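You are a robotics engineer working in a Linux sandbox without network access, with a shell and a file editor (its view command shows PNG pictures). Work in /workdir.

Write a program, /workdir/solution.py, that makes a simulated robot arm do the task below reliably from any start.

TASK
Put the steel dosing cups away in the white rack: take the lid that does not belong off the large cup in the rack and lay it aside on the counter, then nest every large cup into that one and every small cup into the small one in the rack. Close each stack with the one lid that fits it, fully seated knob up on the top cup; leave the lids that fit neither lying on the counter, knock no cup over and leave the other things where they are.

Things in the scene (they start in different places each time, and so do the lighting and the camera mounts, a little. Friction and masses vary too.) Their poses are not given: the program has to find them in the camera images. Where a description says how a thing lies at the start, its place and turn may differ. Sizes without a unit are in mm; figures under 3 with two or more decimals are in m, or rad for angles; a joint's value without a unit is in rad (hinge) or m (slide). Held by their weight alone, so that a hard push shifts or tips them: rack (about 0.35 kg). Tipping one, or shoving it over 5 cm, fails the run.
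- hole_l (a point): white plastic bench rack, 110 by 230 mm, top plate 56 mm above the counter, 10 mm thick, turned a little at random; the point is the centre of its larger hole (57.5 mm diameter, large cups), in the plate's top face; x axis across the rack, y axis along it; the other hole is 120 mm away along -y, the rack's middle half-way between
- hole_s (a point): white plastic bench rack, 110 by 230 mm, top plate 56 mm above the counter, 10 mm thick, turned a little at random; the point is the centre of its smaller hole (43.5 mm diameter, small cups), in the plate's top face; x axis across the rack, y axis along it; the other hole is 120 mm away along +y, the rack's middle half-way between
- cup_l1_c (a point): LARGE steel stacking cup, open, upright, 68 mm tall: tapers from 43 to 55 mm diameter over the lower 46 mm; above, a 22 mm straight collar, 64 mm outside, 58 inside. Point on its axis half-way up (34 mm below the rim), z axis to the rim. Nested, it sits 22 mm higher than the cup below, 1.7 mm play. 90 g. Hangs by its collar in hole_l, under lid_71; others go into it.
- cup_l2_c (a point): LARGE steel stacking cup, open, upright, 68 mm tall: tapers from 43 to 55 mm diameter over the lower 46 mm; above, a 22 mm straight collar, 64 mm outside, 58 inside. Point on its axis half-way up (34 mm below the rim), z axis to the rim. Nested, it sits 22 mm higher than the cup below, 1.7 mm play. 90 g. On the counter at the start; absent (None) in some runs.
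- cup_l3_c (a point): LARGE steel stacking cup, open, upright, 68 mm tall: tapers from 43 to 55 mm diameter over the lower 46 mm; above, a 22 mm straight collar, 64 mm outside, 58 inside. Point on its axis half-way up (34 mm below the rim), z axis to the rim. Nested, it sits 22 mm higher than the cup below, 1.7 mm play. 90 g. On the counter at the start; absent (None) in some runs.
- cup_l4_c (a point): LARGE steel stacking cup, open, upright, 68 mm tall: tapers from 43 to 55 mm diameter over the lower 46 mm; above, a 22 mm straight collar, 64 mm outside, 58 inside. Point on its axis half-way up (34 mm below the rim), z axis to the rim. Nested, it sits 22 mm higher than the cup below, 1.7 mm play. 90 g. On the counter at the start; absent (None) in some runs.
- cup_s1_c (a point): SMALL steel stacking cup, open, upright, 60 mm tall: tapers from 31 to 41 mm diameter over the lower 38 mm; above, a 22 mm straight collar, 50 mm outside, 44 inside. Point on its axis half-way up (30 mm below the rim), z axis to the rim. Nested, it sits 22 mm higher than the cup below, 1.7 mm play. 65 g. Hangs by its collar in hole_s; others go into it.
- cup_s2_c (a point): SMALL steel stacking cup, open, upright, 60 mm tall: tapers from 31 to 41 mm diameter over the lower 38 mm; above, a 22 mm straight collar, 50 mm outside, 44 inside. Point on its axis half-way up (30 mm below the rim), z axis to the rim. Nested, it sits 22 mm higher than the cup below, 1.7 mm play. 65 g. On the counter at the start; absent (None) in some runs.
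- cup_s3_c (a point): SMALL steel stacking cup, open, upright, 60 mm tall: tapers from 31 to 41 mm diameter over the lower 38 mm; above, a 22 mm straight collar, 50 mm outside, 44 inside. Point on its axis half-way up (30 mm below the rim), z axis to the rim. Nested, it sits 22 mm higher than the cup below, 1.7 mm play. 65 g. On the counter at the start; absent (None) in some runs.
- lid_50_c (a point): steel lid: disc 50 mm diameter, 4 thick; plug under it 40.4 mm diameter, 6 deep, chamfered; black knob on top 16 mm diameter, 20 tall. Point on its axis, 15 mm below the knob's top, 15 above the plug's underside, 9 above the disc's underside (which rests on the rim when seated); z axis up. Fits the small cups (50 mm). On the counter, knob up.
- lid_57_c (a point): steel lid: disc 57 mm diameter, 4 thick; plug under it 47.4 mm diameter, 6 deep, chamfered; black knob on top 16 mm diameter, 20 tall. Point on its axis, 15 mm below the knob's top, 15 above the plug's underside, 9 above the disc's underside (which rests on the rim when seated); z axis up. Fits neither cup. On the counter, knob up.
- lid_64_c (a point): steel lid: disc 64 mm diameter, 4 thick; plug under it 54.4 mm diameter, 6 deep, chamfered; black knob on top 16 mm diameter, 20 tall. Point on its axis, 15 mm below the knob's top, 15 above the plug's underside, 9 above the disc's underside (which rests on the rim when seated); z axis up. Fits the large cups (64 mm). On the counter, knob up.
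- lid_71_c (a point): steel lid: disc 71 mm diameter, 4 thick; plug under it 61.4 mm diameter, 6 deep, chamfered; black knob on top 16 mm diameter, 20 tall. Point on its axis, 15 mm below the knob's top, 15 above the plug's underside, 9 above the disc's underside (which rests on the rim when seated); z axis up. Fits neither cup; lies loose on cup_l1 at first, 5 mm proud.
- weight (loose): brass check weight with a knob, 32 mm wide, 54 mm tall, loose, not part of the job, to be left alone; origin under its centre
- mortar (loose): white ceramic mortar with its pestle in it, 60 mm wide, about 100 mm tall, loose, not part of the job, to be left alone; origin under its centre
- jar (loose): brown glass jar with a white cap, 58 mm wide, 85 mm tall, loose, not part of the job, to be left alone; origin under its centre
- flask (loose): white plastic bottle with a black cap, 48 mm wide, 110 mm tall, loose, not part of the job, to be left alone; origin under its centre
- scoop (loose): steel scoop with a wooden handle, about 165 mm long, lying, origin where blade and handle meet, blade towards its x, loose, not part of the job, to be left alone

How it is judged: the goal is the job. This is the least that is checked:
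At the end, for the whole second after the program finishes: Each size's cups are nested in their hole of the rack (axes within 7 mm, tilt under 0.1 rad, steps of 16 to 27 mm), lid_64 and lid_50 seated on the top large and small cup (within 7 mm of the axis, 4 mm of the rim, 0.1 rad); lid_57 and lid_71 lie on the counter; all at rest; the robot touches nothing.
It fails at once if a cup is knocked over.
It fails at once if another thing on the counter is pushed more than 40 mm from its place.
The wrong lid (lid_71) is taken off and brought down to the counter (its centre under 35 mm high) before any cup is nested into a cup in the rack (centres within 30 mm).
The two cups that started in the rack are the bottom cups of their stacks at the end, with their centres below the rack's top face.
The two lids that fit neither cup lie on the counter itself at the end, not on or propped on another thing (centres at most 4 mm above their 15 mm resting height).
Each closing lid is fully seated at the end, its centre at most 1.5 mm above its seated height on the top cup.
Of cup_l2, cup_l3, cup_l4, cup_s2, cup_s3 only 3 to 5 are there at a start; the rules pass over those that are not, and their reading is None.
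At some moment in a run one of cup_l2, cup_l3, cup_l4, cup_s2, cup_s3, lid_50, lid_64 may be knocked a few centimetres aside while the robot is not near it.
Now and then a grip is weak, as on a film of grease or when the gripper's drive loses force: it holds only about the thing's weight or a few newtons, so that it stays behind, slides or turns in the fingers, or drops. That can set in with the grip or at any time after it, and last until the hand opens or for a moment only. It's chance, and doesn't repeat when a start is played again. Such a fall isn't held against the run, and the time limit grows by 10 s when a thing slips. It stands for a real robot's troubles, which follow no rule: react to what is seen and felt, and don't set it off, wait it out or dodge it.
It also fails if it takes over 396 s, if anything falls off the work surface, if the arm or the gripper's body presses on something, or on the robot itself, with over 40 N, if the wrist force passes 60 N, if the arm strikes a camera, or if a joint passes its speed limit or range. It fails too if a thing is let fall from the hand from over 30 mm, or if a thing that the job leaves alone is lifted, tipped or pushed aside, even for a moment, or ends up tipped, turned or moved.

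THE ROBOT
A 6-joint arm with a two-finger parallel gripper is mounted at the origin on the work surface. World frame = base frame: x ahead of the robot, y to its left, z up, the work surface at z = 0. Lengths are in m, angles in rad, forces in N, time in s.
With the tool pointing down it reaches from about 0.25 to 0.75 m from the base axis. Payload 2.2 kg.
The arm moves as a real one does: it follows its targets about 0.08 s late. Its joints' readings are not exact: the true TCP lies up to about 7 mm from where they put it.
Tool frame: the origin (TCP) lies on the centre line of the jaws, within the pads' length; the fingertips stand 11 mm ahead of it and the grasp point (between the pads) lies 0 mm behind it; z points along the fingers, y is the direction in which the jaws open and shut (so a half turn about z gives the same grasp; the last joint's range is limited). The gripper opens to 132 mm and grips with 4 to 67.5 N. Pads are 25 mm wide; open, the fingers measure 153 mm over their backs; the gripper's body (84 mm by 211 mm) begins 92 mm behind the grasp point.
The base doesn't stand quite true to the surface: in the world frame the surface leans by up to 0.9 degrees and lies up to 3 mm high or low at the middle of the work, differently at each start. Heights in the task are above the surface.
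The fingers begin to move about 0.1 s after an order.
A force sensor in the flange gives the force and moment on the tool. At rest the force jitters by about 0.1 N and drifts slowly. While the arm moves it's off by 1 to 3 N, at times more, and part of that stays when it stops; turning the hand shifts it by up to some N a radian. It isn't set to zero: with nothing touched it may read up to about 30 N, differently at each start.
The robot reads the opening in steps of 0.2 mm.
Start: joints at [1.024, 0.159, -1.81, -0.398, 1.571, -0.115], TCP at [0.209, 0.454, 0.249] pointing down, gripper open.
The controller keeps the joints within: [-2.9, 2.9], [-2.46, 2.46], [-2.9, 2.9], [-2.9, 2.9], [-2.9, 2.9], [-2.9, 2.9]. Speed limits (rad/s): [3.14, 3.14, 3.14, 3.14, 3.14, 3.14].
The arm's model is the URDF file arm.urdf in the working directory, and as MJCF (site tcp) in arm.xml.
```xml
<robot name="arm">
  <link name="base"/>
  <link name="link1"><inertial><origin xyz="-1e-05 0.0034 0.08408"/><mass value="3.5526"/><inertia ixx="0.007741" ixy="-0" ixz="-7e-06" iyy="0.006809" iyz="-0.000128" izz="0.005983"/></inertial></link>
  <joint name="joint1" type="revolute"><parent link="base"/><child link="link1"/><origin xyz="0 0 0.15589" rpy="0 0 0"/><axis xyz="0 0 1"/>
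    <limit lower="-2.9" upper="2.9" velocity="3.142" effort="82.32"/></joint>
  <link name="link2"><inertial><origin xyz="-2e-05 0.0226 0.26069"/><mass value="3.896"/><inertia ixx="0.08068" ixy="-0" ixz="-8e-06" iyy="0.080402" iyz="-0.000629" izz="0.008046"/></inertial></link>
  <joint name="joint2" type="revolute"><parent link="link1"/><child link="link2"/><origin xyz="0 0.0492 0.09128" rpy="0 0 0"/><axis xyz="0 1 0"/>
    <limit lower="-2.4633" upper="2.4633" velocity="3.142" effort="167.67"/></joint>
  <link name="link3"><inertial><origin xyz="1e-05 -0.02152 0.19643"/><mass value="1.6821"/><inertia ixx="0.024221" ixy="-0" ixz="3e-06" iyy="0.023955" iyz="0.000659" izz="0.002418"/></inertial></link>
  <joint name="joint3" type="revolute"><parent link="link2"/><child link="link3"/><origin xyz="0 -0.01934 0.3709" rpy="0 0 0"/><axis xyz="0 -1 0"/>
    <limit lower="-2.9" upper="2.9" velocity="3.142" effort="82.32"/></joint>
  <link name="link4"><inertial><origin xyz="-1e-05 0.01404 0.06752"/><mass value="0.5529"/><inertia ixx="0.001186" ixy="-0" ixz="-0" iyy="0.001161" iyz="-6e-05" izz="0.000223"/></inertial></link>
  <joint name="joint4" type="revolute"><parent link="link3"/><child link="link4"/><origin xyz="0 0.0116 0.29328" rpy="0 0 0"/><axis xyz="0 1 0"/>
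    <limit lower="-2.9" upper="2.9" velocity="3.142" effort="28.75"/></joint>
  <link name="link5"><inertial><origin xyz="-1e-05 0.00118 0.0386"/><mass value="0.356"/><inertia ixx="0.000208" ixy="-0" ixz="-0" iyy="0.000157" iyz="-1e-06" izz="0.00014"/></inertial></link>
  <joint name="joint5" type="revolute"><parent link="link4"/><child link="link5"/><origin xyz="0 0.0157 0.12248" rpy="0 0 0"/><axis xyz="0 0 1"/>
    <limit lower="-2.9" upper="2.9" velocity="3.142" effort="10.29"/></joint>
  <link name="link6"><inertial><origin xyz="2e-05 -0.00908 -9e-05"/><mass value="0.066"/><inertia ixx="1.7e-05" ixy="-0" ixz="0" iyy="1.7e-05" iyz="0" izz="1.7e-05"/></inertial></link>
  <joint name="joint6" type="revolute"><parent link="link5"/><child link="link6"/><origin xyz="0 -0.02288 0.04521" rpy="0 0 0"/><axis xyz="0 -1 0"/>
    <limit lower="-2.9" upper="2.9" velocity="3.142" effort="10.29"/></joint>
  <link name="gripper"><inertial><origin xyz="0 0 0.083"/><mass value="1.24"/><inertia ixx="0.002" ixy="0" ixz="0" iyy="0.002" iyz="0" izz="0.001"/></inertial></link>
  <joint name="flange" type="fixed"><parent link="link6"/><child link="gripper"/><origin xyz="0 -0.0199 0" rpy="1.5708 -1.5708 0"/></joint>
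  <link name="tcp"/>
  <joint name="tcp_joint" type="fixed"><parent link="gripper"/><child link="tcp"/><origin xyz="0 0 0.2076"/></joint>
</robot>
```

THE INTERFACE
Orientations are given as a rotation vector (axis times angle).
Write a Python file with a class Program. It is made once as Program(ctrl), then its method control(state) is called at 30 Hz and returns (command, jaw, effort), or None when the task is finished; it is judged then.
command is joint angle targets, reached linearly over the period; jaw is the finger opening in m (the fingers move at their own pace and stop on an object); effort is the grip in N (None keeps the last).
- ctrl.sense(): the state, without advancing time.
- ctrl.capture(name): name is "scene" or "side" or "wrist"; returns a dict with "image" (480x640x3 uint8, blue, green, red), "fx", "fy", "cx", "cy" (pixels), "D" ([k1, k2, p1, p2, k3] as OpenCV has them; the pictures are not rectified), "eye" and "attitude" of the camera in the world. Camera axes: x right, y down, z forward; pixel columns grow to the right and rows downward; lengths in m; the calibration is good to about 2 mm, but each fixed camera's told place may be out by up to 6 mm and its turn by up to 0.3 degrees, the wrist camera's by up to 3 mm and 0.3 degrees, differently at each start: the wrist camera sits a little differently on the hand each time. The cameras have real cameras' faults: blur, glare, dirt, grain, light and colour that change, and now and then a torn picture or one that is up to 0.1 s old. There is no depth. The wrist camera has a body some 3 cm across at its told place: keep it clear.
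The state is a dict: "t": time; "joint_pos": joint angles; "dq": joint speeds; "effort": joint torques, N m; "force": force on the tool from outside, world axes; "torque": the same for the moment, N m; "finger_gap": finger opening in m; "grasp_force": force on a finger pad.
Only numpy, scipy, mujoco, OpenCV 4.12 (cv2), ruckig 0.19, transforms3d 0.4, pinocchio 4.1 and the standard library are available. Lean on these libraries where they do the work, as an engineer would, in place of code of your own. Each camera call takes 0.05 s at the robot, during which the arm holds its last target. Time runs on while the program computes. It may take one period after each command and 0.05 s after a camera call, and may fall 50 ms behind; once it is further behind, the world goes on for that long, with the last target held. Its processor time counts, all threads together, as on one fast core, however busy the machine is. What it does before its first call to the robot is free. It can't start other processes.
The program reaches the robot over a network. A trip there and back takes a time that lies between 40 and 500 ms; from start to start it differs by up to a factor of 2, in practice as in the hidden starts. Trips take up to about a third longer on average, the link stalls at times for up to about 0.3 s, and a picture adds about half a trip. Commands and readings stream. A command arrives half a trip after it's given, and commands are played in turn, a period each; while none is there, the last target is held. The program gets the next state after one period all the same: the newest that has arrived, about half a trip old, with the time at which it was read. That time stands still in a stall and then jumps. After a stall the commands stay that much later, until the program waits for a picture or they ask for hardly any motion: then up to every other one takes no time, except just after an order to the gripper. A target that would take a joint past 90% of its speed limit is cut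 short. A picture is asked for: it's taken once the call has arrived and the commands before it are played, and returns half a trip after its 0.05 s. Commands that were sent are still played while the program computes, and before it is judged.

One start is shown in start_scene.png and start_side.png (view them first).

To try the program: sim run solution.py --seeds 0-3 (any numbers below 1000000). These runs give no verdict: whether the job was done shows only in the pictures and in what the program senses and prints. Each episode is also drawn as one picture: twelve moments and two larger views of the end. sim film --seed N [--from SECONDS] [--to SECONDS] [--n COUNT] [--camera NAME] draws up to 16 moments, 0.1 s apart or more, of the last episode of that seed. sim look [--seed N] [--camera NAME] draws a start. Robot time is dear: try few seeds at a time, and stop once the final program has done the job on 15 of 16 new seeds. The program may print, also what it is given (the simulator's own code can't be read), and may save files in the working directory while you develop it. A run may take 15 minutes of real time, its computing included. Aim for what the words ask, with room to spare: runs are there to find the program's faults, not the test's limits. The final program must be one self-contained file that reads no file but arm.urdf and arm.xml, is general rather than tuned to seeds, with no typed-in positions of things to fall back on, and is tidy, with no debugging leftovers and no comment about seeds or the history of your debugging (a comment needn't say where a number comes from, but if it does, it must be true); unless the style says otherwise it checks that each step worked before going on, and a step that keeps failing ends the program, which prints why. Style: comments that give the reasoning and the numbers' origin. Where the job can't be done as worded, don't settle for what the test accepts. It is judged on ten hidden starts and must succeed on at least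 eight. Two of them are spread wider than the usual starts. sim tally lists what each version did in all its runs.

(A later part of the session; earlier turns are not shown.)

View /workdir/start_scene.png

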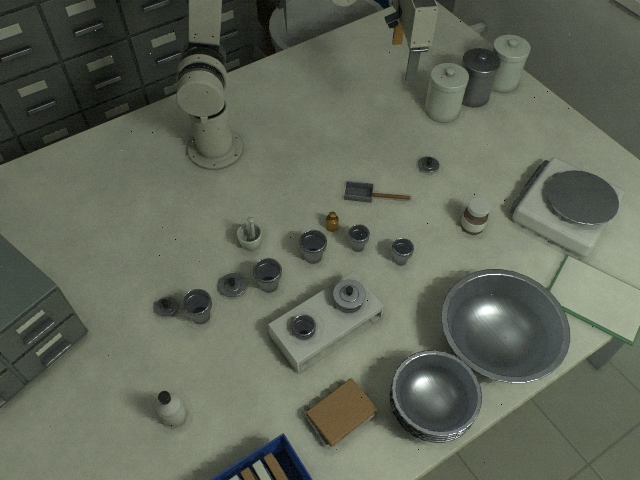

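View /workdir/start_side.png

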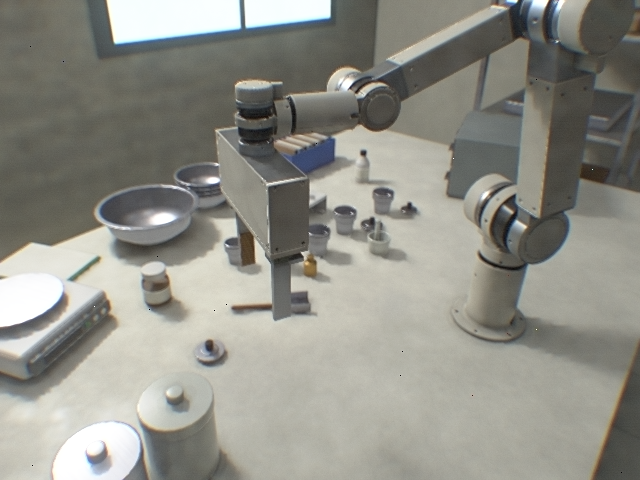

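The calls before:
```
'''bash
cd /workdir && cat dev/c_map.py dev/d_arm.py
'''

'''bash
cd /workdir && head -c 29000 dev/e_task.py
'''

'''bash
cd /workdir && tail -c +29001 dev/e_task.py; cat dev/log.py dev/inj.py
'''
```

```text
def sightings(views, kind, base):
    """Places where a thing of this kind may stand at height base, as (match, Thing) pairs."""
    z = base + kind.face
    scores = ring_map(views, kind, z)
    found = []
    # In recorded surveys true things matched by about 0.25 to 0.5.
    for cell in np.argwhere((scores == ndimage.maximum_filter(scores, 15)) & (scores > 0.16)):
        centre = np.append(MAP_ORIGIN + cell * MAP_CELL, z)
        shades = [view.shade(kind, centre) for view in views if view.shows(kind, centre) > 0.7]
        if shades and kind.shade[0] < np.median(shades) < kind.shade[1]:
            found.append((scores[tuple(cell)], Thing(kind, centre)))
    return found


# ---------------------------------------------------------------------------- the map

@dataclass(eq=False)
class Thing:
    kind: Kind
    centre: np.ndarray        # of its rings
    seen: float = -np.inf     # when it was last seen there


@dataclass(eq=False)
class Stack:
    cup: Kind
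    lid: Kind
    rim: np.ndarray           # centre of the top cup's rim
    cups: int = 1
    cover: Thing = None       # the lid that lies on it, if any
    measured: bool = False    # its top was seen from close by, and not touched since
    closed: bool = False      # its own lid was felt and seen to be seated

    def height(self):
        return FIRST_RIM + (self.cups - 1) * COLLAR


@dataclass
class Grasp:
    yaw: float
    offset: float   # of the TCP from the thing's axis, along the pads' width
    opening: float
    tight: bool     # the hand may meet something on its way down

    def pose(self, point, z, yaw=None):
        """The hand's pose that has the thing's axis at point."""
        yaw = self.yaw if yaw is None else yaw
        return np.array([*point[:2] + self.offset * tool_down(yaw)[:2, 0], z, yaw])


# By parallax in recorded surveys: the rim of the big bowl, which a cup can stand under, and
# the tallest piece of furniture.
BOWL_RIM = 0.085
FURNITURE_HEIGHT = 0.23
KNOCK_REACH = 0.06  # allowance for "a few centimetres aside"
FRESH = 15.0        # for this long after a sighting a thing is taken not to have been knocked
HEADROOM = 0.022    # a load can sink 15 mm in the fingers before it leaves them
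PLAN_CELL = 0.01
FEWEST_CUPS = 3     # on the counter at any start


def hand_parts(gap):
    """Fingers, body and camera as boxes in the tool frame: (middle, half sizes, height of underside)."""
    return (((0, 0), (FINGER_HALF_WIDTH, gap / 2 + FINGER_THICKNESS), -TIP),
            ((0, 0), BODY_HALF, BODY_BACK - 0.008),  # the fingers' slides show below the body
            (MOUNT_PLACE[:2], (0.02, 0.02), -MOUNT_PLACE[2] - 0.02))


def box_gaps(poses, middle, half, posts):
    """Level distance from a box on the hand to each post (negative inside), for each pose."""
    dx, dy = (posts[None, :, i] - poses[:, i, None] for i in (0, 1))
    c, s = np.cos(poses[:, 3:]), np.sin(poses[:, 3:])
    along = abs(c * dx + s * dy - middle[0]) - half[0]
    across = abs(s * dx - c * dy - middle[1]) - half[1]
    off_corner = np.minimum(along, across) > 0
    return np.where(off_corner, np.hypot(along, across), np.maximum(along, across)) - posts[:, 2]


def point_gaps(points, posts):
    return np.hypot(*(posts[None, :, i] - points[:, i, None] for i in (0, 1))) - posts[:, 2]


def as_posts(points, radius, top):
    return np.column_stack([points, np.tile((radius, top), (len(points), 1))])


def ceiling(reach):
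    """The greatest height of the TCP at a distance from the base.

    From arm.xml: pointing down, the TCP is 0.168 beyond joint 4 and as far below it as the
    shoulder is high; the two long links span 0.664, of which 0.65 is used.
    """
    return np.sqrt(np.maximum(0.65 ** 2 - (reach - 0.168) ** 2, 0.0))


class Counter:
    """What is known to stand on the counter, and the ways between it."""

    def __init__(self):
        self.things = []
        self.stacks = []
        self.clutter = self.furniture = np.zeros((0, 4))
        self.doubts = []  # places that need a second look
        self.soundings = []
        self.plane = np.zeros(3)
        self.cups_expected = FEWEST_CUPS

    def level(self, points):
        """Height of the counter below points, as the arm's readings would give it."""
        points = np.asarray(points)
        return self.plane[0] + self.plane[1] * (points[..., 0] - 0.5) + self.plane[2] * points[..., 1]

    def add_sounding(self, point, felt=False):
        """Refit the counter's plane, given one more point on it that was seen or felt.

        A seen height is good to about 1.5 mm, apart from a bias of some 3 mm that all of them
        share; a felt one to 0.6 mm. The plane itself is expected within 6 mm and 0.015 rad of
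        the ideal (the base's lean plus the readings' error).
        """
        self.soundings.append((*point, not felt))
        x, y, z, seen = np.transpose(self.soundings)
        terms = np.column_stack([np.ones_like(x), x - 0.5, y, seen])
        weighted = terms.T / np.where(seen, 0.0015, 0.0006) ** 2
        prior = np.diag(np.array([0.006, 0.015, 0.015, 0.003]) ** -2)
        self.plane = np.linalg.solve(weighted @ terms + prior, weighted @ z)
        for stack in self.stacks:
            stack.rim[2] = self.level(stack.rim) + stack.height()

    def loose(self, *kinds):
        return [thing for thing in self.things if thing.kind in kinds]

    def forget(self, thing):
        """Take a thing off the map, as the hand has it."""
        self.cups_expected = self.cups_known()
        self.things = [other for other in self.things if other is not thing]
        for stack in self.stacks:
            if stack.cover is thing:
                stack.cover, stack.measured = None, False

    def support(self, thing):
        """Height above the counter of what thing rests on; None if that isn't known exactly."""
        if thing in self.things:
            return 0.0 if self.rack_gap(thing.centre) > 0.005 else RACK_TOP
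        return WRONG_LID_BASE if thing.kind is LID_71 else None

    def doubt_rack(self):
        """The rack may have shifted, so both stacks need a fresh look."""
        for stack in self.stacks:
            stack.measured = False

    def cups_nested(self):
        return sum(stack.cups - 1 for stack in self.stacks)

    def cups_known(self):
        return self.cups_nested() + len(self.loose(LARGE, SMALL))

    def refind(self, stack, view):
        """Find the top of a stack again, in case the rack has been shoved."""
        kind, z = (stack.cover.kind, stack.cover.centre[2]) if stack.cover else (stack.cup, stack.rim[2])
        origin = stack.rim[:2] - 0.08
        scores = ring_map([view], kind, z, origin, np.array([0.16, 0.16]))
        if scores.max() > 0.12:
            stack.rim[:2] = origin + MAP_CELL * np.array(np.unravel_index(scores.argmax(), scores.shape))

    def missing(self):
        """The name of something that belongs to the job but is nowhere on the map, if any."""
        if self.cups_known() < self.cups_expected:
            return "a cup"
        covers = [stack.cover.kind for stack in self.stacks if stack.cover]
        return next((lid.name for lid in (LID_50, LID_64, LID_71) if lid not in covers and not self.loose(lid)), None)

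    def rack_pose(self):
        large, small = (stack.rim for stack in self.stacks)
        return np.append((large + small) / 2, bearing(large - small) - np.pi / 2)

    def rack_points(self, xs, ys):
        pose = self.rack_pose()
        return pose[:2] + lattice(xs, ys) @ tool_down(pose[3])[:2, :2].T

    def rack_gap(self, point):
        return box_gaps(self.rack_pose()[None], (0, 0), RACK_HALF, np.array([[*point[:2], 0]]))[0, 0]

    def find_rack(self, views):
        """The white rack hardly shows; its wrong lid and its small cup, a hole apart, do."""
        lids = sightings(views, LID_71, WRONG_LID_BASE)
        cups = sightings(views, SMALL, FIRST_RIM - SMALL.height)
        pairs = [(a + b, lid, cup) for a, lid in lids for b, cup in cups
                 if abs(apart(lid.centre, cup.centre) - HOLE_SPACING) < 0.010
                 and lid.centre[1] - cup.centre[1] > 0.7 * HOLE_SPACING]  # it's turned only a little
        if pairs:
            _, lid, cup = max(pairs, key=lambda pair: pair[0])
            self.stacks = [Stack(LARGE, LID_64, np.append(lid.centre[:2], FIRST_RIM), cover=lid, measured=True),
                           Stack(SMALL, LID_50, cup.centre)]

    def take_stock(self, views, near=None):
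        """Renew the list of loose things: all of it, or the cups and lids near one point."""
        def renewed(thing):
            return near is None or (thing.kind not in BYSTANDERS and apart(thing.centre, near) < 0.11)

        self.things = [thing for thing in self.things if not renewed(thing)]
        kinds = (LARGE, SMALL) + LIDS + (BYSTANDERS if near is None else ())
        covers = [stack.cover.kind for stack in self.stacks if stack.cover]
        found = [pair for kind in kinds if kind not in covers for pair in sightings(views, kind, 0.0)]
        # The best match takes its place. The rings of the lids and the mortar are the faintest.
        for match, thing in sorted(found, key=lambda pair: -pair[0]):
            enough = 0.19 if thing.kind in LIDS + (MORTAR,) else 0.26
            wanted = match > enough and (thing.kind.family == "cup" or not self.loose(thing.kind))
            room = all(apart(thing.centre, other.centre) > thing.kind.radius + other.kind.radius - 0.010
                       for other in self.things)
            if room and renewed(thing) and self.rack_gap(thing.centre) > 0.010:
                if wanted:
                    self.things.append(thing)
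                elif near is None and thing.kind.family == "cup" and len(self.doubts) < 2:
                    self.doubts.append(thing.centre)  # perhaps a cup that was knocked between two views
        if self.missing():
            self.search_rack_plate(views, [kind for kind in (LARGE, SMALL) + LIDS if kind not in covers])
        if near is None:
            self.map_clutter(views)
        for thing in self.things:  # what was clutter may have been recognised by now
            self.clutter = self.clutter[apart(self.clutter.T, thing.centre) > thing.kind.radius + 0.008]

    def search_rack_plate(self, views, kinds):
        """Something that slipped out of the hand may have come to stand on the rack's top plate."""
        found = [(match, thing) for kind in kinds if kind.family == "cup" or not self.loose(kind)
                 for match, thing in sightings(views, kind, RACK_TOP)
                 if match > 0.24 and self.rack_gap(thing.centre) < 0.002
                 and all(apart(thing.centre, stack.rim) > stack.cup.radius + 0.6 * kind.radius
                         for stack in self.stacks)]
        if found:
            self.things.append(max(found, key=lambda pair: pair[0])[1])

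    def strange_edges(self, view, margin):
        """Masks of the part of view that shows no known thing, and of its strong and its long edges."""
        outlines = [(thing.centre[:2] + (thing.kind.radius + margin) * spokes(16)[:, :2], thing.kind.height)
                    for thing in self.things]
        outlines += [(stack.rim[:2] + 0.045 * spokes(16)[:, :2], stack.rim[2] + 0.03) for stack in self.stacks]
        outlines.append((self.rack_points(*((-h - 0.012, h + 0.012) for h in RACK_HALF)), RACK_TOP))
        clear = cv2.erode(view.clear, disc(4))
        for outline, height in outlines:
            view.hide(clear, np.array([(*point, z) for point in outline for z in (0, height)]))
        sharpness = view.sharpness()  # furniture can be as faint as a shadow, but its edges are long
        faint = cv2.morphologyEx(np.uint8(sharpness * clear > 0.012), cv2.MORPH_CLOSE, disc(1))
        _, labels, boxes, _ = cv2.connectedComponentsWithStats(faint)
        long = faint * (np.hypot(boxes[:, cv2.CC_STAT_WIDTH], boxes[:, cv2.CC_STAT_HEIGHT]) > 70)[labels]
        return clear, clear * (sharpness > 0.03), clear * long

    def map_clutter(self, views):
        """Note where most views show edges that belong to none of the known things."""
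        shape = np.round(MAP_SIZE / PLAN_CELL).astype(int)
        low_votes, high_votes, covered = np.zeros((3, *shape))
        for view in views:
            clear, strong, long = self.strange_edges(view, 0.012)
            covered += view.from_above(view.clear, MAP_ORIGIN, shape, PLAN_CELL, BOWL_RIM)
            for votes, edges, z in ((low_votes, strong, 0.01), (high_votes, long, BOWL_RIM)):
                ballot = clear * (cv2.dilate(edges, disc(8)) - 0.45)
                votes += view.from_above(ballot, MAP_ORIGIN, shape, PLAN_CELL, z)
        # What runs out of the surveyed area is furniture. The rest is the scoop, which is low,
        # unless one of the taller bystanders went unrecognised.
        blobs, _ = ndimage.label(high_votes > 0, np.ones((3, 3)))
        outside = ndimage.binary_dilation(covered == 0, iterations=3, border_value=1)
        low = max([0.035] + [kind.height for kind in BYSTANDERS if not self.loose(kind)])
        self.clutter, self.furniture = (
            as_posts(MAP_ORIGIN + np.argwhere(cells) * PLAN_CELL, PLAN_CELL / 2, height) for cells, height
            in ((low_votes > 0, low), ((blobs > 0) & np.isin(blobs, blobs[outside]), FURNITURE_HEIGHT)))

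    def trace_furniture(self, point, view):
        """Redraw any furniture next to point exactly, from a view from straight above it."""
        cell, reach = 0.001, 0.075
        near = point_gaps(point[None], self.furniture)[0] < reach - 0.015
        edges = view.from_above(self.strange_edges(view, 0.007)[2], point[:2] - reach, (150, 150), cell, BOWL_RIM)
        cells = np.argwhere(edges > 0.5).astype(np.int32)
        if near.any() and len(cells) > 30:
            # The hull bridges the stretch where the thing at point was masked out.
            corners = point[:2] - reach + cv2.convexHull(cells)[:, 0] * cell
            outline = np.linspace(corners, np.roll(corners, 1, 0), 20).reshape(-1, 2)
            self.furniture = np.vstack([self.furniture[~near], as_posts(outline, 0.0, FURNITURE_HEIGHT)])

    def posts(self, skip=None, now=None):
        """Everything but skip, as upright cylinders: rows of x, y, radius, top.

        Given the time, whatever may have been knocked aside unseen is made that much wider.
        """
        rows = [(*point, 0.004, RACK_TOP) for point in
                self.rack_points(*(np.linspace(-h, h, round(h / 0.005)) for h in RACK_HALF))]
        for thing in self.things:
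            if thing is not skip:
                unsure = (now is not None and now - thing.seen > FRESH
                          and thing.kind in (LARGE, SMALL, LID_50, LID_64))
                rows.append((*thing.centre[:2], thing.kind.radius + unsure * KNOCK_REACH,
                             self.support(thing) + thing.kind.height))
        rows = np.vstack([rows, self.clutter, self.furniture])
        rows[:, 3] += self.level(rows)
        for stack in self.stacks:
            covered = stack.cover not in (None, skip)
            rows = np.vstack([rows, (*stack.rim[:2], stack.cup.radius + 0.004, stack.rim[2] + covered * 0.03)])
        return rows

    def is_bare(self, point, radius, now):
        return point_gaps(point[None], self.posts(now=now)).min() > radius + 0.015

    def plan_grasp(self, thing, refused):
        """The grasp that leaves the hand most room, unlike the refused ones that met something."""
        kind = thing.kind
        turn, offset, spare = lattice(np.radians(np.arange(-95, 96, 5)), np.linspace(-0.008, 0.008, 5),
                                      (0.020, 0.010)).T
        yaw, z = bearing(thing.centre) + turn, thing.centre[2] - kind.face + hang(kind)
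        poses = np.column_stack([thing.centre[0] + offset * np.cos(yaw), thing.centre[1] + offset * np.sin(yaw),
                                 np.full_like(yaw, z), yaw])
        posts = self.posts(skip=thing)
        is_furniture = posts[:, 3] > FURNITURE_HEIGHT - 0.03

        def room(parts, among):
            return np.min([box_gaps(poses, middle, half, posts[among & (posts[:, 3] > z + underside - 0.005)])
                           .min(1, initial=0.025) for middle, half, underside in parts], 0)

        fingers, *upper = hand_parts(grip_width(kind) + spare[:, None])
        sure = np.minimum(room([fingers], True), room(upper, ~is_furniture))
        unsure = room(upper, is_furniture)  # the body passes over most furniture, but not all
        # The first 8 mm of room are worth an off-centre grip or a narrower opening; more is not.
        merit = (4 * np.minimum(sure, 0.008) + sure + 0.5 * unsure + 0.02 * (unsure > 0.005)
                 - 2 * abs(offset) + 0.8 * spare - 0.003 * abs(turn))
        for pose in refused:
            merit -= 0.03 * (apart(poses.T, pose) < 0.003) * (abs(np.sin(yaw - pose[3])) < 0.2)
        best = merit.argmax()
        return Grasp(yaw[best], offset[best], grip_width(kind) + spare[best],
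                     tight=min(sure[best], unsure[best]) < 0.005)

    def way_out(self, point, radius):
        """A level shift that takes a load out from under furniture; None if it isn't under any."""
        if point_gaps(point[None], self.furniture).min(initial=1.0) > radius + 0.006:
            return None
        shifts = 0.045 * spokes(36)
        posts = self.posts()
        room = sum(point_gaps(point + part * shifts, posts).min(1) for part in (0.3, 0.6, 1.0))
        return shifts[room.argmax()]

    def free_spot(self, kind, start, now):
        """A place to lay a thing down: well clear of everything, off the way to the rack, not far."""
        spots = lattice(np.arange(0.25, 0.66, PLAN_CELL), np.arange(-0.36, 0.42, PLAN_CELL))
        reach = np.linalg.norm(spots, axis=1)
        spots = spots[(reach > 0.33) & (reach < 0.68)]
        room = point_gaps(spots, self.posts(now=now)).min(1) - kind.radius
        distance = np.linalg.norm(spots - start[:2], axis=1)
        from_rack = box_gaps(self.rack_pose()[None], (0, 0), RACK_HALF, np.pad(spots, ((0, 0), (0, 1))))[0]
        return spots[np.argmax(np.minimum(room, 0.035) + 0.1 * np.minimum(from_rack, 0.17) - 0.03 * distance)]

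    def way(self, start, goal, radius, posts):
        """A level way for a load that leads around things where it can, not over them.

        A load that slips then falls only a little, and onto the bare counter.
        """
        shape = np.round(MAP_SIZE / PLAN_CELL).astype(int)
        points = MAP_ORIGIN + lattice(*map(np.arange, shape)) * PLAN_CELL
        gaps = point_gaps(points, posts) - radius
        needed = np.where(gaps < 0.024, posts[:, 3], 0).max(1)
        toll = (1 + 60 * needed + 3 * np.exp(-np.maximum(gaps.min(1), -0.02) / 0.02)
                + 50 * (abs(np.linalg.norm(points, axis=1) - 0.52) > 0.22))  # keeps to a reach of 0.30 to 0.74
        index = np.arange(len(points)).reshape(shape)
        links = np.hstack([(index[a].ravel(), index[b].ravel()) for a, b in (
            (np.s_[1:], np.s_[:-1]), (np.s_[:, 1:], np.s_[:, :-1]),
            (np.s_[1:, 1:], np.s_[:-1, :-1]), (np.s_[1:, :-1], np.s_[:-1, 1:]))])
        costs = toll[links].mean(0) * np.linalg.norm(points[links[0]] - points[links[1]], axis=1)
        first, last = (np.linalg.norm(points - p[:2], axis=1).argmin() for p in (start, goal))
        _, onward = dijkstra(sparse.csr_matrix((costs, links), shape=(index.size,) * 2),
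                             directed=False, indices=last, return_predecessors=True)
        nodes = [first]
        while nodes[-1] != last:
            nodes.append(onward[nodes[-1]])
        line = np.vstack([[start[:2]] * 6, points[nodes[1:-1]], [goal[:2]] * 6])
        return ndimage.gaussian_filter1d(line, 1.2, axis=0, mode="nearest")

    def route(self, start, goal, gap, now, load=None):
        """Poses from start to goal, or to above it, that keep the hand and any load clear."""
        posts = self.posts(now=now)
        line = self.way(start, goal, load.radius, posts) if load else np.array([start[:2], goal[:2]])
        marks = np.append(0, np.cumsum(np.linalg.norm(np.diff(line, axis=0), axis=1) + 1e-9))
        along = np.linspace(0, marks[-1], int(marks[-1] / 0.004) + 10)
        poses = start + np.outer(along / marks[-1], goal - start)
        poses[:, :2] = np.column_stack([np.interp(along, marks, values) for values in line.T])
        # The start is known to be clear, so the side margin grows from little to 18 mm.
        margin = np.minimum(0.005 + 0.4 * along, 0.018)[:, None]
        parts = [(box_gaps(poses, middle, half, posts), underside)
                 for middle, half, underside in hand_parts(gap)]
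        if load:
            parts.append((point_gaps(poses, posts) - load.radius, -hang(load)))
            poses[:, 2] = self.level(poses) + hang(load) + HEADROOM
        needed = HEADROOM + np.max([np.where(gaps < margin, posts[:, 3], -1).max(1) - underside
                                    for gaps, underside in parts], 0)
        # Ramps of 3 in 1 lead up to each height that is needed.
        poses[:, 2] = np.maximum(poses[:, 2], (needed - 3 * abs(along[:, None] - along)).max(1))
        poses[:, 2] = np.minimum(poses[:, 2], ceiling(np.linalg.norm(poses[:, :2], axis=1)))
        return poses


# ---------------------------------------------------------------------------- the arm

GRIP = 15.0        # holds a 0.9 N cup many times over, yet lets it slide before a push does harm
TOUCH = 2.5        # the force's error in slow moves is mostly under 1.5 N
TURN_RATE = 1.2
JOINT_RATE = 1.8   # well under the limit of 3.14
TOUCH_SPEED = 0.005  # news of a touch takes about 0.4 s to stop the arm: 2 mm at this speed


class Arm:
    """Moves the hand, which always points down; a pose is (x, y, z, yaw)."""

    def __init__(self, ctrl):
        self.ctrl = ctrl
        self.model = mujoco.MjModel.from_xml_path("arm.xml")
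        self.data = mujoco.MjData(self.model)
        self.site = self.model.site("tcp").id
        self.state = ctrl.sense()
        self.joints = np.array(self.state["joint_pos"], float)
        place, axes = self.forward(self.joints)
        self.pose = np.append(place, bearing(axes[:, 0]))
        self.jaw = OPEN
        self.mount_shift = np.zeros(3)
        self.last_push = np.zeros(6)

    @property
    def now(self):
        return self.state["t"]

    @property
    def gap(self):
        return self.state["finger_gap"]

    def place(self):
        """Where the newest readings put the TCP."""
        return self.forward(self.state["joint_pos"])[0]

    def forward(self, joints):
        self.data.qpos[:] = joints
        mujoco.mj_kinematics(self.model, self.data)
        return self.data.site_xpos[self.site].copy(), self.data.site_xmat[self.site].reshape(3, 3).copy()

    def inverse(self, pose):
        joints, jacobian = self.joints.copy(), np.zeros((6, 6))
        for _ in range(30):
            place, axes = self.forward(joints)
            error = np.append(pose[:3] - place, Rotation.from_matrix(tool_down(pose[3]) @ axes.T).as_rotvec())
            if abs(error).max() < 1e-5 and (abs(joints) < self.model.jnt_range[:, 1] - 0.03).all():
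                return joints
            mujoco.mj_comPos(self.model, self.data)
            mujoco.mj_jacSite(self.model, self.data, jacobian[:3], jacobian[3:], self.site)
            joints += np.linalg.solve(jacobian.T @ jacobian + 1e-6 * np.eye(6), jacobian.T @ error)
        raise Failure(f"the pose {pose.round(3)} is out of reach")

    def follow(self, poses, speed, stop=None, easing=0.4):
        """Move through poses at a speed (or one per axis, or per leg); returns True if stop() cut the move short."""
        poses = np.vstack([self.pose, poses])
        steps = np.diff(poses, axis=0)
        spans = np.maximum(np.linalg.norm(steps[:, :3] / speed, axis=1), abs(steps[:, 3]) / TURN_RATE)
        times = np.append(0, np.cumsum(spans + 1e-9))
        window = np.hanning(round(easing / PERIOD) + 2)[1:-1]
        ticks = np.arange(2 - len(window), np.ceil(times[-1] / PERIOD) + len(window)) * PERIOD
        eased = [np.convolve(np.interp(ticks, times, values), window / window.sum(), "valid")
                 for values in poses.T]
        for pose in np.transpose(eased):
            if stop and stop():
                return True
            joints = self.inverse(pose)
            periods = int(abs(joints - self.joints).max() / (JOINT_RATE * PERIOD)) + 1
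            self.pose = pose
            for self.joints in np.linspace(self.joints, joints, periods + 1)[1:]:
                yield
        return False

    def move_z(self, z, speed, stop=None, easing=0.3):
        return (yield from self.follow([(*self.pose[:2], z, self.pose[3])], speed, stop, easing))

    def wait_steady(self, value, tolerance, ready=lambda: True, limit=2.5):
        """Wait until ready() holds and value() has stayed within tolerance for 0.2 s.

        The time is that of the readings, so a stalled link doesn't pass for steadiness.
        """
        start = since = self.now
        anchor = value()
        while self.now - start < limit and self.now - since < 0.2:
            yield
            if not ready() or np.linalg.norm(value() - anchor) > tolerance:
                since, anchor = self.now, value()

    def settle(self, tolerance=0.0003):
        yield from self.wait_steady(self.place, tolerance,
                                    lambda: np.linalg.norm(self.place() - self.pose[:3]) < 0.002 + tolerance)

    def set_jaw(self, gap):
        self.jaw = gap
        yield from self.wait_steady(lambda: self.gap, 0.002, lambda: abs(self.gap - gap) < 0.003)

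    def close_jaw(self, width):
        """Grip a thing of this width. The last of the way is slow, so as not to strike it."""
        for self.jaw in np.arange(self.jaw, width - 0.004, -0.04 * PERIOD):
            yield
        self.jaw = 0.0
        yield from self.wait_steady(lambda: self.gap, 0.0005, lambda: self.gap < width + 0.004)

    def wrench(self):
        return np.append(self.state["force"], self.state["torque"])

    def feel_down(self, z, speed, quick_to=None):
        """Go down to z, unless something pushes back; returns the height of that, or None.

        Above the height quick_to, where no touch is expected, the hand goes faster.
        """
        at_rest = []
        for _ in range(5):
            at_rest.append(self.wrench())
            yield
        zero = np.mean(at_rest, 0)  # the sensor has no zero of its own
        pushes = {}                 # by the time of reading: height and wrench

        def note_push():
            if (self.wrench() - zero)[2] > TOUCH:
                pushes[self.now] = self.place()[2], self.wrench() - zero

        def touching():
            note_push()
            if self.now not in pushes:
                pushes.clear()
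            return len(pushes) > 1  # a single reading may be a spike

        start = self.pose[2]
        heights = (start if quick_to is None else min(quick_to, start), z)
        yield from self.follow([(*self.pose[:2], height, self.pose[3]) for height in heights],
                               np.array([[0.03], [speed]]), touching, 0.3)
        arrived = self.now
        while not touching():
            if self.now - arrived > 0.5:  # until then the readings were still on their way
                return None
            yield
        height = pushes[min(pushes)][0]
        # Take the load off again, since 15 N were seen to push this arm 2 mm outward.
        # The joints' friction keeps it on unless the target goes well back for a moment.
        yield from self.move_z(height + 0.005, 0.1, note_push, 0.1)
        yield from self.move_z(height + 0.0005, 0.015, note_push, 0.1)
        self.last_push = np.mean([wrench for _, wrench in pushes.values()], 0)
        return height

    def touched_side(self, depth):
        """Level direction from the tool's axis to the last touch, which was depth below the TCP."""
        force, torque = self.last_push[:3], self.last_push[3:]
        lever = self.model.site("tcp").pos[2] + depth  # from the sensor in the flange
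        side = np.array([-torque[1], torque[0]]) - lever * force[:2]
        return side / np.linalg.norm(side)

    def picture(self):
        shot = self.ctrl.capture("wrist")
        self.state = self.ctrl.sense()
        return View(shot, self.gap, self.mount_shift)
```

```text
# ---------------------------------------------------------------------------- the job

TRAVEL_SPEED = 0.35
# Level: half the speed at which a small cup would topple if its foot were stopped.
# Upward: slower, as the hand was seen to stray 4 mm when rising at 0.12 m/s.
CARRY_SPEED = np.array([0.13, 0.13, 0.09])
TOUCH = 1.5  # about three times the force's jitter in a slow move
SURVEY_HEIGHT = 0.29
# Reach and bearings (degrees) of the survey; the views overlap by about half.
SURVEY = ((0.34, (54, 28, 2, -24, -50)), (0.49, (-45, -27, -8, 11, 30, 49)), (0.64, (44, 24, 3, -18, -38)))
AGREED = np.array([0.001, 0.001, 0.004])
ATTEMPTS = 5


class Mishap(Exception):
    """A step went wrong in a way that a fresh look and another try may put right."""

    def __init__(self, why, where=None):
        super().__init__(why)
        self.where = where  # the part of the counter to look over again, if any


def look_pose(point, z, yaw):
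    """The pose that puts the camera straight above point, as far as the arm's reach allows."""
    place = point[:2] - (tool_down(yaw) @ MOUNT_PLACE)[:2]
    reach = np.linalg.norm(place)
    return np.array([*place * np.clip(reach, 0.27, 0.79 - 0.35 * z) / reach, z, yaw])


class Program:
    def __init__(self, ctrl):
        self.arm = Arm(ctrl)
        self.counter = Counter()
        self.load = None       # the kind of thing in the hand
        self.grasp = None      # how it is held
        self.refused = []      # poses at which the hand met something
        self.grip_view = None  # how it looked when it was gripped
        self.steps = self.run()

    def control(self, state):
        self.arm.state = state
        try:
            next(self.steps)
        except StopIteration:
            return None
        return self.arm.joints, float(self.arm.jaw), GRIP

    def say(self, text):
        print(f"{self.arm.now:5.1f} s: {text}")

    def run(self):
        try:
            mishaps, disturbed = 0, None
            while not (self.counter.stacks and all(stack.closed for stack in self.counter.stacks)):
                try:
                    if disturbed is not None:
                        yield from self.survey(near=disturbed)
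                    yield from self.next_step()
                    mishaps, disturbed = 0, None
                except Mishap as mishap:
                    self.say(mishap)
                    mishaps, disturbed = mishaps + 1, mishap.where
                    if mishaps == ATTEMPTS:
                        raise Failure(f"a step failed {ATTEMPTS} times, last because {mishap}") from None
            self.say("done")
        except Failure as failure:
            self.say(f"giving up: {failure}")
        yield from self.arm.settle()

    def next_step(self):
        """Bring what is known up to date, then move one thing to where it belongs."""
        counter = self.counter
        if not counter.stacks:
            yield from self.survey()
        while counter.doubts:
            yield from self.survey(near=counter.doubts.pop())
        for stack in counter.stacks:  # what is missing may have landed on a stack
            if counter.missing() and not (stack.measured or stack.closed):
                yield from self.search_stack(stack)
        if counter.missing():
            yield from self.survey()
        if counter.missing():
            raise Mishap(f"{counter.missing()} can't be found standing upright anywhere")
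        # Nothing is lost. From here on the count may fall, if a knocked cup was counted twice.
        counter.cups_expected = FEWEST_CUPS

        large = counter.stacks[0]
        cups = counter.loose(LARGE, SMALL)
        if large.cover and large.cover.kind is LID_71:
            yield from self.lay_wrong_lid_aside(large)
        elif cups:  # the nearest first, which clears the way for the others
            yield from self.nest(min(cups, key=lambda cup: counter.rack_gap(cup.centre)))
        else:
            yield from self.close(next(stack for stack in counter.stacks if not stack.closed))

    # Looking

    def travel(self, pose, speed=TRAVEL_SPEED):
        """Take the empty hand to pose, or to the lowest safe place above it."""
        arm = self.arm
        poses = [pose]
        if self.counter.stacks:
            poses = self.counter.route(arm.pose, pose, max(arm.jaw, arm.gap), arm.now)
        yield from arm.follow(poses, speed, easing=0.5)

    def glance(self, pose):
        yield from self.travel(pose)
        for _ in range(8):  # lets the arm come to rest, since a picture may be 0.1 s old
            yield
        return self.arm.picture()

    def survey(self, near=None):
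        """Look over the whole counter, or the part near a point, and renew the map."""
        arm, counter = self.arm, self.counter
        if near is None:
            poses = [np.array([reach * np.cos(a), reach * np.sin(a), SURVEY_HEIGHT, a])
                     for reach, bearings in SURVEY for a in np.radians(bearings)]
        else:
            offsets = np.array([(-0.03, -0.08, 0), (0.06, -0.08, 0), (0.06, 0.08, 0), (-0.03, 0.08, 0)])
            poses = [look_pose(near + offset, SURVEY_HEIGHT, bearing(near))
                     for offset in offsets @ tool_down(bearing(near)).T]
        arm.jaw = OPEN
        yield from arm.move_z(SURVEY_HEIGHT, TRAVEL_SPEED)
        views = []
        for pose in poses:
            views.append((yield from self.glance(pose)))
        if not counter.stacks:
            arm.mount_shift = arm.mount_shift + find_mount_shift(views)
            for view in views:
                view.set_mount(arm.mount_shift)
            counter.find_rack(views)
            if not counter.stacks:
                raise Mishap("the rack was not found")
        counter.take_stock(views, near)
        self.say("on the counter: " + ", ".join(sorted(thing.kind.name for thing in counter.things)))

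    def roll_call(self, view):
        """Note which cups and lids view shows in their places; returns those that are gone."""
        gone = []
        for thing in self.counter.loose(LARGE, SMALL, LID_50, LID_64):
            shown = view.shows(thing.kind, thing.centre)
            if shown > 0.6 and view.confirms(thing.kind, thing.centre):
                thing.seen = self.arm.now
            elif shown > 0.9:
                gone.append(thing)
        return gone

    def measure(self, guesses, z, yaw):
        """Look straight down from height z: which of the (kind, centre) guesses is there, and where?

        A picture may be torn or old, so it must agree with the first guess or with another
        picture. Failing that, other viewpoints may get past a glint or dirt on the lens.
        Returns a Thing, or None.
        """
        for aside in (0.0, 0.022, -0.022):
            yield from self.travel(look_pose(guesses[0][1] + aside * tool_down(yaw)[:, 1], z, yaw))
            yield from self.arm.settle()
            last = Thing(*guesses[0])
            for _ in range(3):
                view = self.arm.picture()
                best = view.best_of(guesses)
                if best and last and last.kind is best.kind and (abs(last.centre - best.centre) < AGREED).all():
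                    self.roll_call(view)
                    return Thing(best.kind, best.centre, self.arm.now)
                last = best or last
                yield
        return None

    def inspect(self, stack, height=0.075):
        """Look down on a stack and note its top: how many cups high, where, and any lid on it."""
        guesses = [(stack.cup, stack.rim), (stack.cup, stack.rim + COLLAR * UP)]
        for lid, rise in ((stack.lid, stack.lid.face - PLUG), (LID_71, LID_71.face)):
            if lid is not self.load and not self.counter.loose(lid):
                guesses.append((lid, stack.rim + rise * UP))
        top = yield from self.measure(guesses, stack.rim[2] + height, bearing(stack.rim))
        if not top:
            return False
        if top.kind is stack.cup:
            added = round((top.centre[2] - stack.rim[2]) / COLLAR)
            if added and apart(top.centre, stack.rim) > 0.007:  # it leans, so it isn't nested
                return False
            if apart(top.centre, stack.rim) > 0.002:
                self.counter.doubt_rack()
            stack.cups += added
            stack.rim, stack.cover = top.centre.copy(), None
            self.counter.add_sounding(top.centre - stack.height() * UP)
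        else:
            stack.cover = top
        stack.measured = True
        return True

    def take_aim(self, stack):
        """Make sure that the top of a stack is exactly known, before the hand takes a load."""
        if not stack.measured and not (yield from self.inspect(stack)):
            view = yield from self.glance(look_pose(stack.rim, SURVEY_HEIGHT, bearing(stack.rim)))
            self.counter.refind(stack, view)
            raise Mishap(f"the top of the {stack.cup.name}s can't be made out")

    def search_stack(self, stack):
        """Look for a lost thing on top of a stack, and set right a cup that is wedged there."""
        before = stack.cups
        yield from self.inspect(stack, COLLAR + 0.075)
        if stack.cups == before and self.counter.missing() == "a cup":
            view = yield from self.glance(look_pose(stack.rim, self.arm.pose[2], bearing(stack.rim)))
            lean = view.lean(stack.cup, stack.rim)
            if lean is not None:
                yield from self.straighten(stack, lean)
                yield from self.inspect(stack, COLLAR + 0.075)
                if stack.cups == before:
                    stack.measured = False
                    raise Mishap(f"the {stack.cup.name} stays wedged")

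    def check_surroundings(self, point):
        """Look over the things around point from high up, to notice any that has moved."""
        self.arm.jaw = OPEN
        view = yield from self.glance(look_pose(point, SURVEY_HEIGHT, bearing(point)))
        gone = self.roll_call(view) and self.roll_call(self.arm.picture())
        if gone:
            raise Mishap(f"a {gone[0].kind.name} is no longer where it was", gone[0].centre)
        self.counter.trace_furniture(point, view)

    def sinking(self, kind):
        yield from self.arm.settle(0.001)
        return self.arm.picture().sinking(self.grip_view, kind, self.grasp.offset)

    # Handling

    def locate(self, thing, yaw):
        found = yield from self.measure([(thing.kind, thing.centre)], thing.centre[2] + 0.065, yaw)
        if not found:
            raise Mishap(f"the {thing.kind.name} doesn't show from close by", thing.centre)
        thing.centre, thing.seen = found.centre, found.seen

    def hover(self, thing):
        """Bring the fingertips to 8 mm above the top of thing."""
        arm, grasp = self.arm, self.grasp
        z = thing.centre[2] - thing.kind.face + thing.kind.height + TIP + 0.008
        yield from self.travel(grasp.pose(thing.centre, z + 0.017), 0.15)
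        if grasp.tight:  # feel the way, the first time
            yield from arm.settle(0.001)
            yield from self.reach_down(thing, z, 2.5 * TOUCH_SPEED)
            grasp.tight = False
        else:
            yield from arm.move_z(z, 0.08)
            yield from arm.settle(0.001)

    def reach_down(self, thing, z, speed):
        arm = self.arm
        if (yield from arm.feel_down(z, speed)) is not None:
            self.refused.append(arm.pose)
            yield from arm.move_z(arm.pose[2] + BITE + HEADROOM, 0.06)
            raise Mishap(f"the hand met something beside the {thing.kind.name}")

    def feel_base(self, lid):
        """Height of a lid's underside, from a touch on its knob with the shut fingers.

        Sight gives it only to a few mm, too roughly to feel later whether the lid is seated.
        """
        arm = self.arm
        arm.jaw = 0.001
        yield from self.hover(lid)
        touch = yield from arm.feel_down(arm.pose[2] - 0.017, TOUCH_SPEED)
        yield from arm.move_z(arm.pose[2] + HEADROOM, 0.06)
        arm.jaw = self.grasp.opening
        if touch is None:
            raise Mishap(f"the knob of {lid.kind.name} wasn't felt", lid.centre)
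        return touch - TIP - lid.kind.height

    def pick(self, thing):
        """Find a thing exactly and take it: a cup by its collar, a lid by its knob."""
        counter, kind = self.counter, thing.kind
        yield from self.check_surroundings(thing.centre)
        self.grasp = counter.plan_grasp(thing, self.refused)
        self.arm.jaw = self.grasp.opening
        yield from self.locate(thing, self.grasp.yaw)
        support = counter.support(thing)
        if kind.family == "cup":
            counter.add_sounding(thing.centre - (kind.face + support) * UP)
            base = counter.level(thing.centre) + support
        else:
            base = yield from self.feel_base(thing)
            if support is not None:
                counter.add_sounding((*thing.centre[:2], base - support), felt=True)
        for attempt in range(2):
            # A failed grip may have shifted it, and the touch by enough to matter for a closing lid.
            if attempt or kind in (LID_50, LID_64):
                yield from self.locate(thing, self.grasp.yaw)
            thing.centre[2] = base + kind.face
            if (yield from self.grip(thing)):
                counter.forget(thing)
                self.load = kind
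                return
            self.say(f"the grip on the {kind.name} didn't hold")
        raise Mishap(f"the {kind.name} can't be lifted")

    def grip(self, thing):
        """Grip thing and lift it just clear; unless it's seen and felt to be held, put it back."""
        arm, kind = self.arm, thing.kind
        z = thing.centre[2] - kind.face + hang(kind)
        yield from self.hover(thing)
        yield from self.reach_down(thing, z, 0.02)
        yield from arm.close_jaw(grip_width(kind))
        if abs(arm.gap - grip_width(kind)) < 0.003 and not self.grip_is_weak():
            self.grip_view = arm.picture()
            yield from arm.move_z(z + 0.009, 0.04)
            if (yield from self.sinking(kind)) < 0.002 and not (self.dropped(kind) or self.grip_is_weak()):
                return True
            yield from arm.feel_down(z, TOUCH_SPEED)
        yield from self.release()
        return False

    def grip_is_weak(self):
        return self.arm.state["grasp_force"] < GRIP / 3

    def dropped(self, kind):
        return self.arm.gap < grip_width(kind) - 0.005

    def check_grip(self, kind):
        arm = self.arm
        if self.dropped(kind):
            self.load, where = None, arm.place()
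            for stack in self.counter.stacks:
                stack.measured &= apart(stack.rim, where) > 0.10
            raise Mishap(f"the {kind.name} slipped out of the hand", where)

    def load_place(self):
        """The point on the counter below the load."""
        place = self.arm.pose[:2] - self.grasp.offset * tool_down(self.arm.pose[3])[:2, 0]
        return np.append(place, self.counter.level(place))

    def carry(self, kind, target):
        """Bring the load above target; returns how far it has sunk in the fingers by then."""
        arm = self.arm
        shift = self.counter.way_out(self.load_place(), kind.radius)
        if shift is not None:
            yield from arm.follow([arm.pose + np.append(shift, 0)], 0.04)
        goal = self.grasp.pose(target, target[2] + hang(kind) + HEADROOM, bearing(target))
        poses = self.counter.route(arm.pose, goal, arm.gap, arm.now, kind)

        def must_stop():
            return self.dropped(kind) or (self.grip_is_weak()
                                          and self.counter.is_bare(arm.pose, kind.radius, arm.now))

        if (yield from arm.follow([*poses, goal], CARRY_SPEED, must_stop)):
            self.check_grip(kind)
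            yield from self.put_down(kind, 0.0)  # rather than lift it over anything
            raise Mishap(f"the grip on the {kind.name} went slack on the way")
        sunk = yield from self.sinking(kind)
        self.check_grip(kind)
        return sunk

    def lower(self, kind, z, doubt):
        """Lower the load until it rests, which is expected at z; returns how much higher it did."""
        touch = yield from self.arm.feel_down(z - doubt, TOUCH_SPEED, quick_to=z + doubt)
        self.check_grip(kind)
        return -doubt if touch is None else touch - z

    def release(self):
        arm = self.arm
        yield from arm.settle(0.001)
        yield from arm.set_jaw(self.grasp.opening)
        self.load = None
        yield from arm.move_z(arm.pose[2] + BITE + HEADROOM, 0.06)

    def put_down(self, kind, sunk):
        """Set the load on the counter below the hand and see that it stands there."""
        arm, counter = self.arm, self.counter
        spot = self.load_place()
        proud = yield from self.lower(kind, spot[2] + hang(kind) + sunk, 0.011)
        yield from self.release()
        thing = Thing(kind, spot + kind.face * UP)
        yield from self.locate(thing, arm.pose[3])
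        counter.things.append(thing)
        if abs(proud) < 0.008:  # counted as seen only, since the load may have slid a little
            counter.add_sounding(spot + proud * UP)

    def lay_aside(self, kind):
        spot = self.counter.free_spot(kind, self.arm.pose, self.arm.now)
        sunk = yield from self.carry(kind, np.append(spot, self.counter.level(spot)))
        yield from self.put_down(kind, sunk)

    def insert(self, kind, stack, depth, leeway):
        """Lower the load into the top cup, and let go once it's felt to rest at its full depth.

        With more than about 2 mm of error, a plug catches on the rim 6 mm too high, and a cup
        on the ledge inside the collar 16 mm or more too high; let go there, it would wedge.
        """
        arm = self.arm
        for _ in range(2):
            if not (stack.measured or (yield from self.inspect_with_load(kind, stack))):
                break
            sunk = yield from self.carry(kind, stack.rim)
            stack.measured = False
            for _ in range(3):
                proud = yield from self.lower(kind, stack.rim[2] - depth + hang(kind) + sunk, PLUG + 0.002)
                if proud < leeway:
                    yield from self.release()
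                    return
                self.say(f"the {kind.name} stopped {1000 * proud:.0f} mm too high")
                self.counter.doubt_rack()
                yield from arm.move_z(arm.pose[2] + 0.006, 0.03)
                yield from arm.follow([arm.pose - np.append(0.002 * arm.touched_side(hang(kind)), (0, 0))], 0.01)
                sunk = yield from self.sinking(kind)
        yield from arm.move_z(stack.rim[2] + hang(kind) + HEADROOM, 0.04)
        yield from self.lay_aside(kind)
        raise Mishap(f"the {kind.name} would not go in")

    def inspect_with_load(self, kind, stack):
        height = max(0.075, hang(kind) + HEADROOM)
        yield from self.arm.move_z(stack.rim[2] + height, 0.05)
        self.check_grip(kind)
        return (yield from self.inspect(stack, height))

    # The steps

    def lay_wrong_lid_aside(self, stack):
        yield from self.pick(stack.cover)
        yield from self.lay_aside(LID_71)
        self.say("the wrong lid lies on the counter")

    def nest(self, cup):
        stack = self.counter.stacks[cup.kind is SMALL]
        yield from self.take_aim(stack)
        before = stack.cups
        yield from self.pick(cup)
        yield from self.insert(cup.kind, stack, cup.kind.height - COLLAR, 0.007)
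        if not (yield from self.inspect(stack, COLLAR + 0.075)) or stack.cups == before:
            stack.measured = False
            raise Mishap(f"the {cup.kind.name} doesn't show on its stack")
        self.say(f"{stack.cups} {cup.kind.name}s are stacked")

    def straighten(self, stack, lean):
        """Free a cup that leans in the stack with its foot on the ledge.

        Jaws that shut along the lean stand it upright on the axis, so that it can go down.
        """
        arm, kind = self.arm, stack.cup
        self.say(f"a {kind.name} is wedged in its stack")
        yaw = bearing(stack.rim) + (lean - bearing(stack.rim)) % np.pi - np.pi / 2
        self.grasp = Grasp(yaw, 0.0, grip_width(kind) + 0.05, tight=True)
        arm.jaw = self.grasp.opening
        cup = Thing(kind, stack.rim + (kind.face - COLLAR) * UP)
        self.counter.doubt_rack()
        yield from self.hover(cup)
        yield from self.reach_down(cup, stack.rim[2] - COLLAR + hang(kind), 2.5 * TOUCH_SPEED)
        yield from arm.close_jaw(grip_width(kind))
        yield from arm.feel_down(stack.rim[2] + COLLAR - kind.height + hang(kind), TOUCH_SPEED)
        yield from self.release()
        yield from arm.move_z(arm.pose[2] + 0.04, 0.06)

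    def close(self, stack):
        lid = stack.lid
        stack.measured = False
        yield from self.take_aim(stack)
        yield from self.pick(stack.cover or self.counter.loose(lid)[0])
        yield from self.insert(lid, stack, PLUG, 0.0028)
        if not (yield from self.inspect(stack)) or not stack.cover:
            raise Mishap(f"{lid.name} doesn't show on its stack")
        error = stack.cover.centre - stack.rim - (lid.face - PLUG) * UP
        if np.hypot(*error[:2]) > 0.003 or error[2] > 0.004:
            raise Mishap(f"{lid.name} doesn't look seated")
        stack.closed = True
        self.say(f"the {stack.cup.name}s are closed with {lid.name}")
```

```text

# ---- development logging (not part of the solution)
import pickle,os,time as _time
np.set_printoptions(precision=1,suppress=True,linewidth=170)
LOG=dict(pics=[],rows=[],text=[]);_A=[None]
def note(*a): LOG['text'].append('%6.1f '%_A[0].now+' '.join(str(x) for x in a))
_vi=View.__init__
def _v(s,shot,gap,ms):
    _vi(s,shot,gap,ms);d=dict(shot);d['image']=cv2.imencode('.jpg',d['image'],[1,97])[1];d.update(t=_A[0].now,gap=gap,ms=ms);LOG['pics'].append(d);s.n=len(LOG['pics'])-1
View.__init__=_v
def wf(n):
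    _fit=getattr(View,n)
    def _f(s,kind,guess):
        r=_fit(s,kind,guess)
        if abs(r[0][2]-guess[2])<.016:note('   fit #%d'%s.n,kind.name,'d',(r[0]-guess)*1e3,'tool',s.to_tool(r[0])*1e3,'m %.2f'%r[1])
        return r
    setattr(View,n,_f)
wf('fit_cup');wf('fit_lid')
_cf=View.confirms
def _c(s,kind,c):
    r=_cf(s,kind,c)
    if not r: note('   unconfirmed #%d'%s.n,kind.name,c*1e3,'shown %.2f'%s.shows(kind,c),'shade %.2f'%s.shade(kind,c))
    return r
View.confirms=_c
_fd=Arm.feel_down
def _d(s,z,speed,*a,**k):
    n=len(LOG['rows']);r=yield from _fd(s,z,speed,*a,**k);F=np.array(LOG['rows'][n:])[:,9:12];F=F-F[:4].mean(0)
    note('   down to %.1f v %.0f touch'%(z*1e3,speed*1e3),r and round(r*1e3,1),'Fmax',abs(F).max(0));return r
Arm.feel_down=_d
_gy=Counter.plan_grasp
def _g(s,t,*a):
    r=_gy(s,t,*a);note(' grasp',t.kind.name,t.centre*1e3,'turn %.0f off %.0f open %.0f'%(np.degrees(r.yaw-bearing(t.centre)),r.offset*1e3,r.opening*1e3),'TIGHT'*int(r.tight));return r
Counter.plan_grasp=_g
_ts=Counter.take_stock
def _t(s,*a):
    r=_ts(s,*a);note(' stock',[(t.kind.name,*(t.centre[:2]*1e3).astype(int).tolist()) for t in s.things],'mount',_A[0].mount_shift*1e3);LOG.setdefault('maps',[]).append(s.posts());return r
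Counter.take_stock=_t
def wrap(n):
    f=getattr(Program,n)
    def g(s,*a):
        r=yield from f(s,*a);note('  ',n,'%.1f'%(r*1e3),'gap %.1f'%(s.arm.gap*1e3));return r
    setattr(Program,n,g)
wrap('sinking');wrap('lower');wrap('feel_base')
_P=Program
class Program(_P):
    def __init__(s,c): _P.__init__(s,c);_A[0]=s.arm;s.id='%05d'%(abs(s.arm.state['force'][0]*1e4)%1e5);print('log',s.id);s.k=0;s.np=0;s.nt=0;s.nr=0;s.f=open(f'runs/{s.id}.pkl','wb');s.g=open(f'runs/{s.id}.txt','w')
    def say(s,t): _P.say(s,t);note('SAY',t,'plane',s.counter.plane*1e3)
    def control(s,st):
        r=None
        try: r=_P.control(s,st)
        finally:
            a=s.arm;LOG['rows'].append(np.r_[st['t'],a.pose,a.forward(st['joint_pos'])[0],st['finger_gap'],st['force'],st['grasp_force'],a.jaw,st['torque']]);s.k+=1
            if r is None or s.k%5==0:
                pickle.dump((LOG['pics'][s.np:],LOG['rows'][s.nr:],LOG.pop('maps',[])),s.f);s.f.flush();s.np=len(LOG['pics']);s.nr=len(LOG['rows'])
                s.g.write(''.join(t+'\n' for t in LOG['text']));LOG['text'].clear();s.g.flush()
        return r

# ---- fault injection (development only): bad aim, a forced wedge, and drops
_L=Program
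class Program(_L):
    n=0;mode=None
    plan=['aim','wedge','droplow',None,'aim','droptop']
    def insert(s,kind,stack,depth,leeway):
        if kind.family=='lid':s.n=max(s.n,4)
        s.mode=s.plan[s.n] if s.n<len(s.plan) and (s.n<4 or kind.family=='lid') else None
        if s.n<4 or kind.family=='lid':s.n+=1
        s.say(f'INJECT {s.mode}')
        yield from _L.insert(s,kind,stack,depth,1 if s.mode=='wedge' else leeway)
    def carry(s,kind,target):
        m,s.mode=s.mode,None;a=np.random.uniform(0,7)
        if m in('aim','wedge'):target=target+.004*np.array([np.cos(a),np.sin(a),0]);note('offset',np.cos(a),np.sin(a))
        g=_L.carry(s,kind,target);k=0
        try:
            while 1:
                next(g);k+=1
                if m=='droplow' and k==10:
                    s.arm.jaw=.09
                    for i in range(12):yield
                    s.arm.jaw=0;s.arm.pose=s.arm.pose.copy()
                    for i in range(25):yield
                yield
        except StopIteration as e:r=e.value
        if m=='droptop':
            yield from s.arm.move_z(s.arm.pose[2]-.004,.03)
            yield from s.arm.set_jaw(.03);yield from s.arm.set_jaw(0);s.check_grip(kind)
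        return r
```

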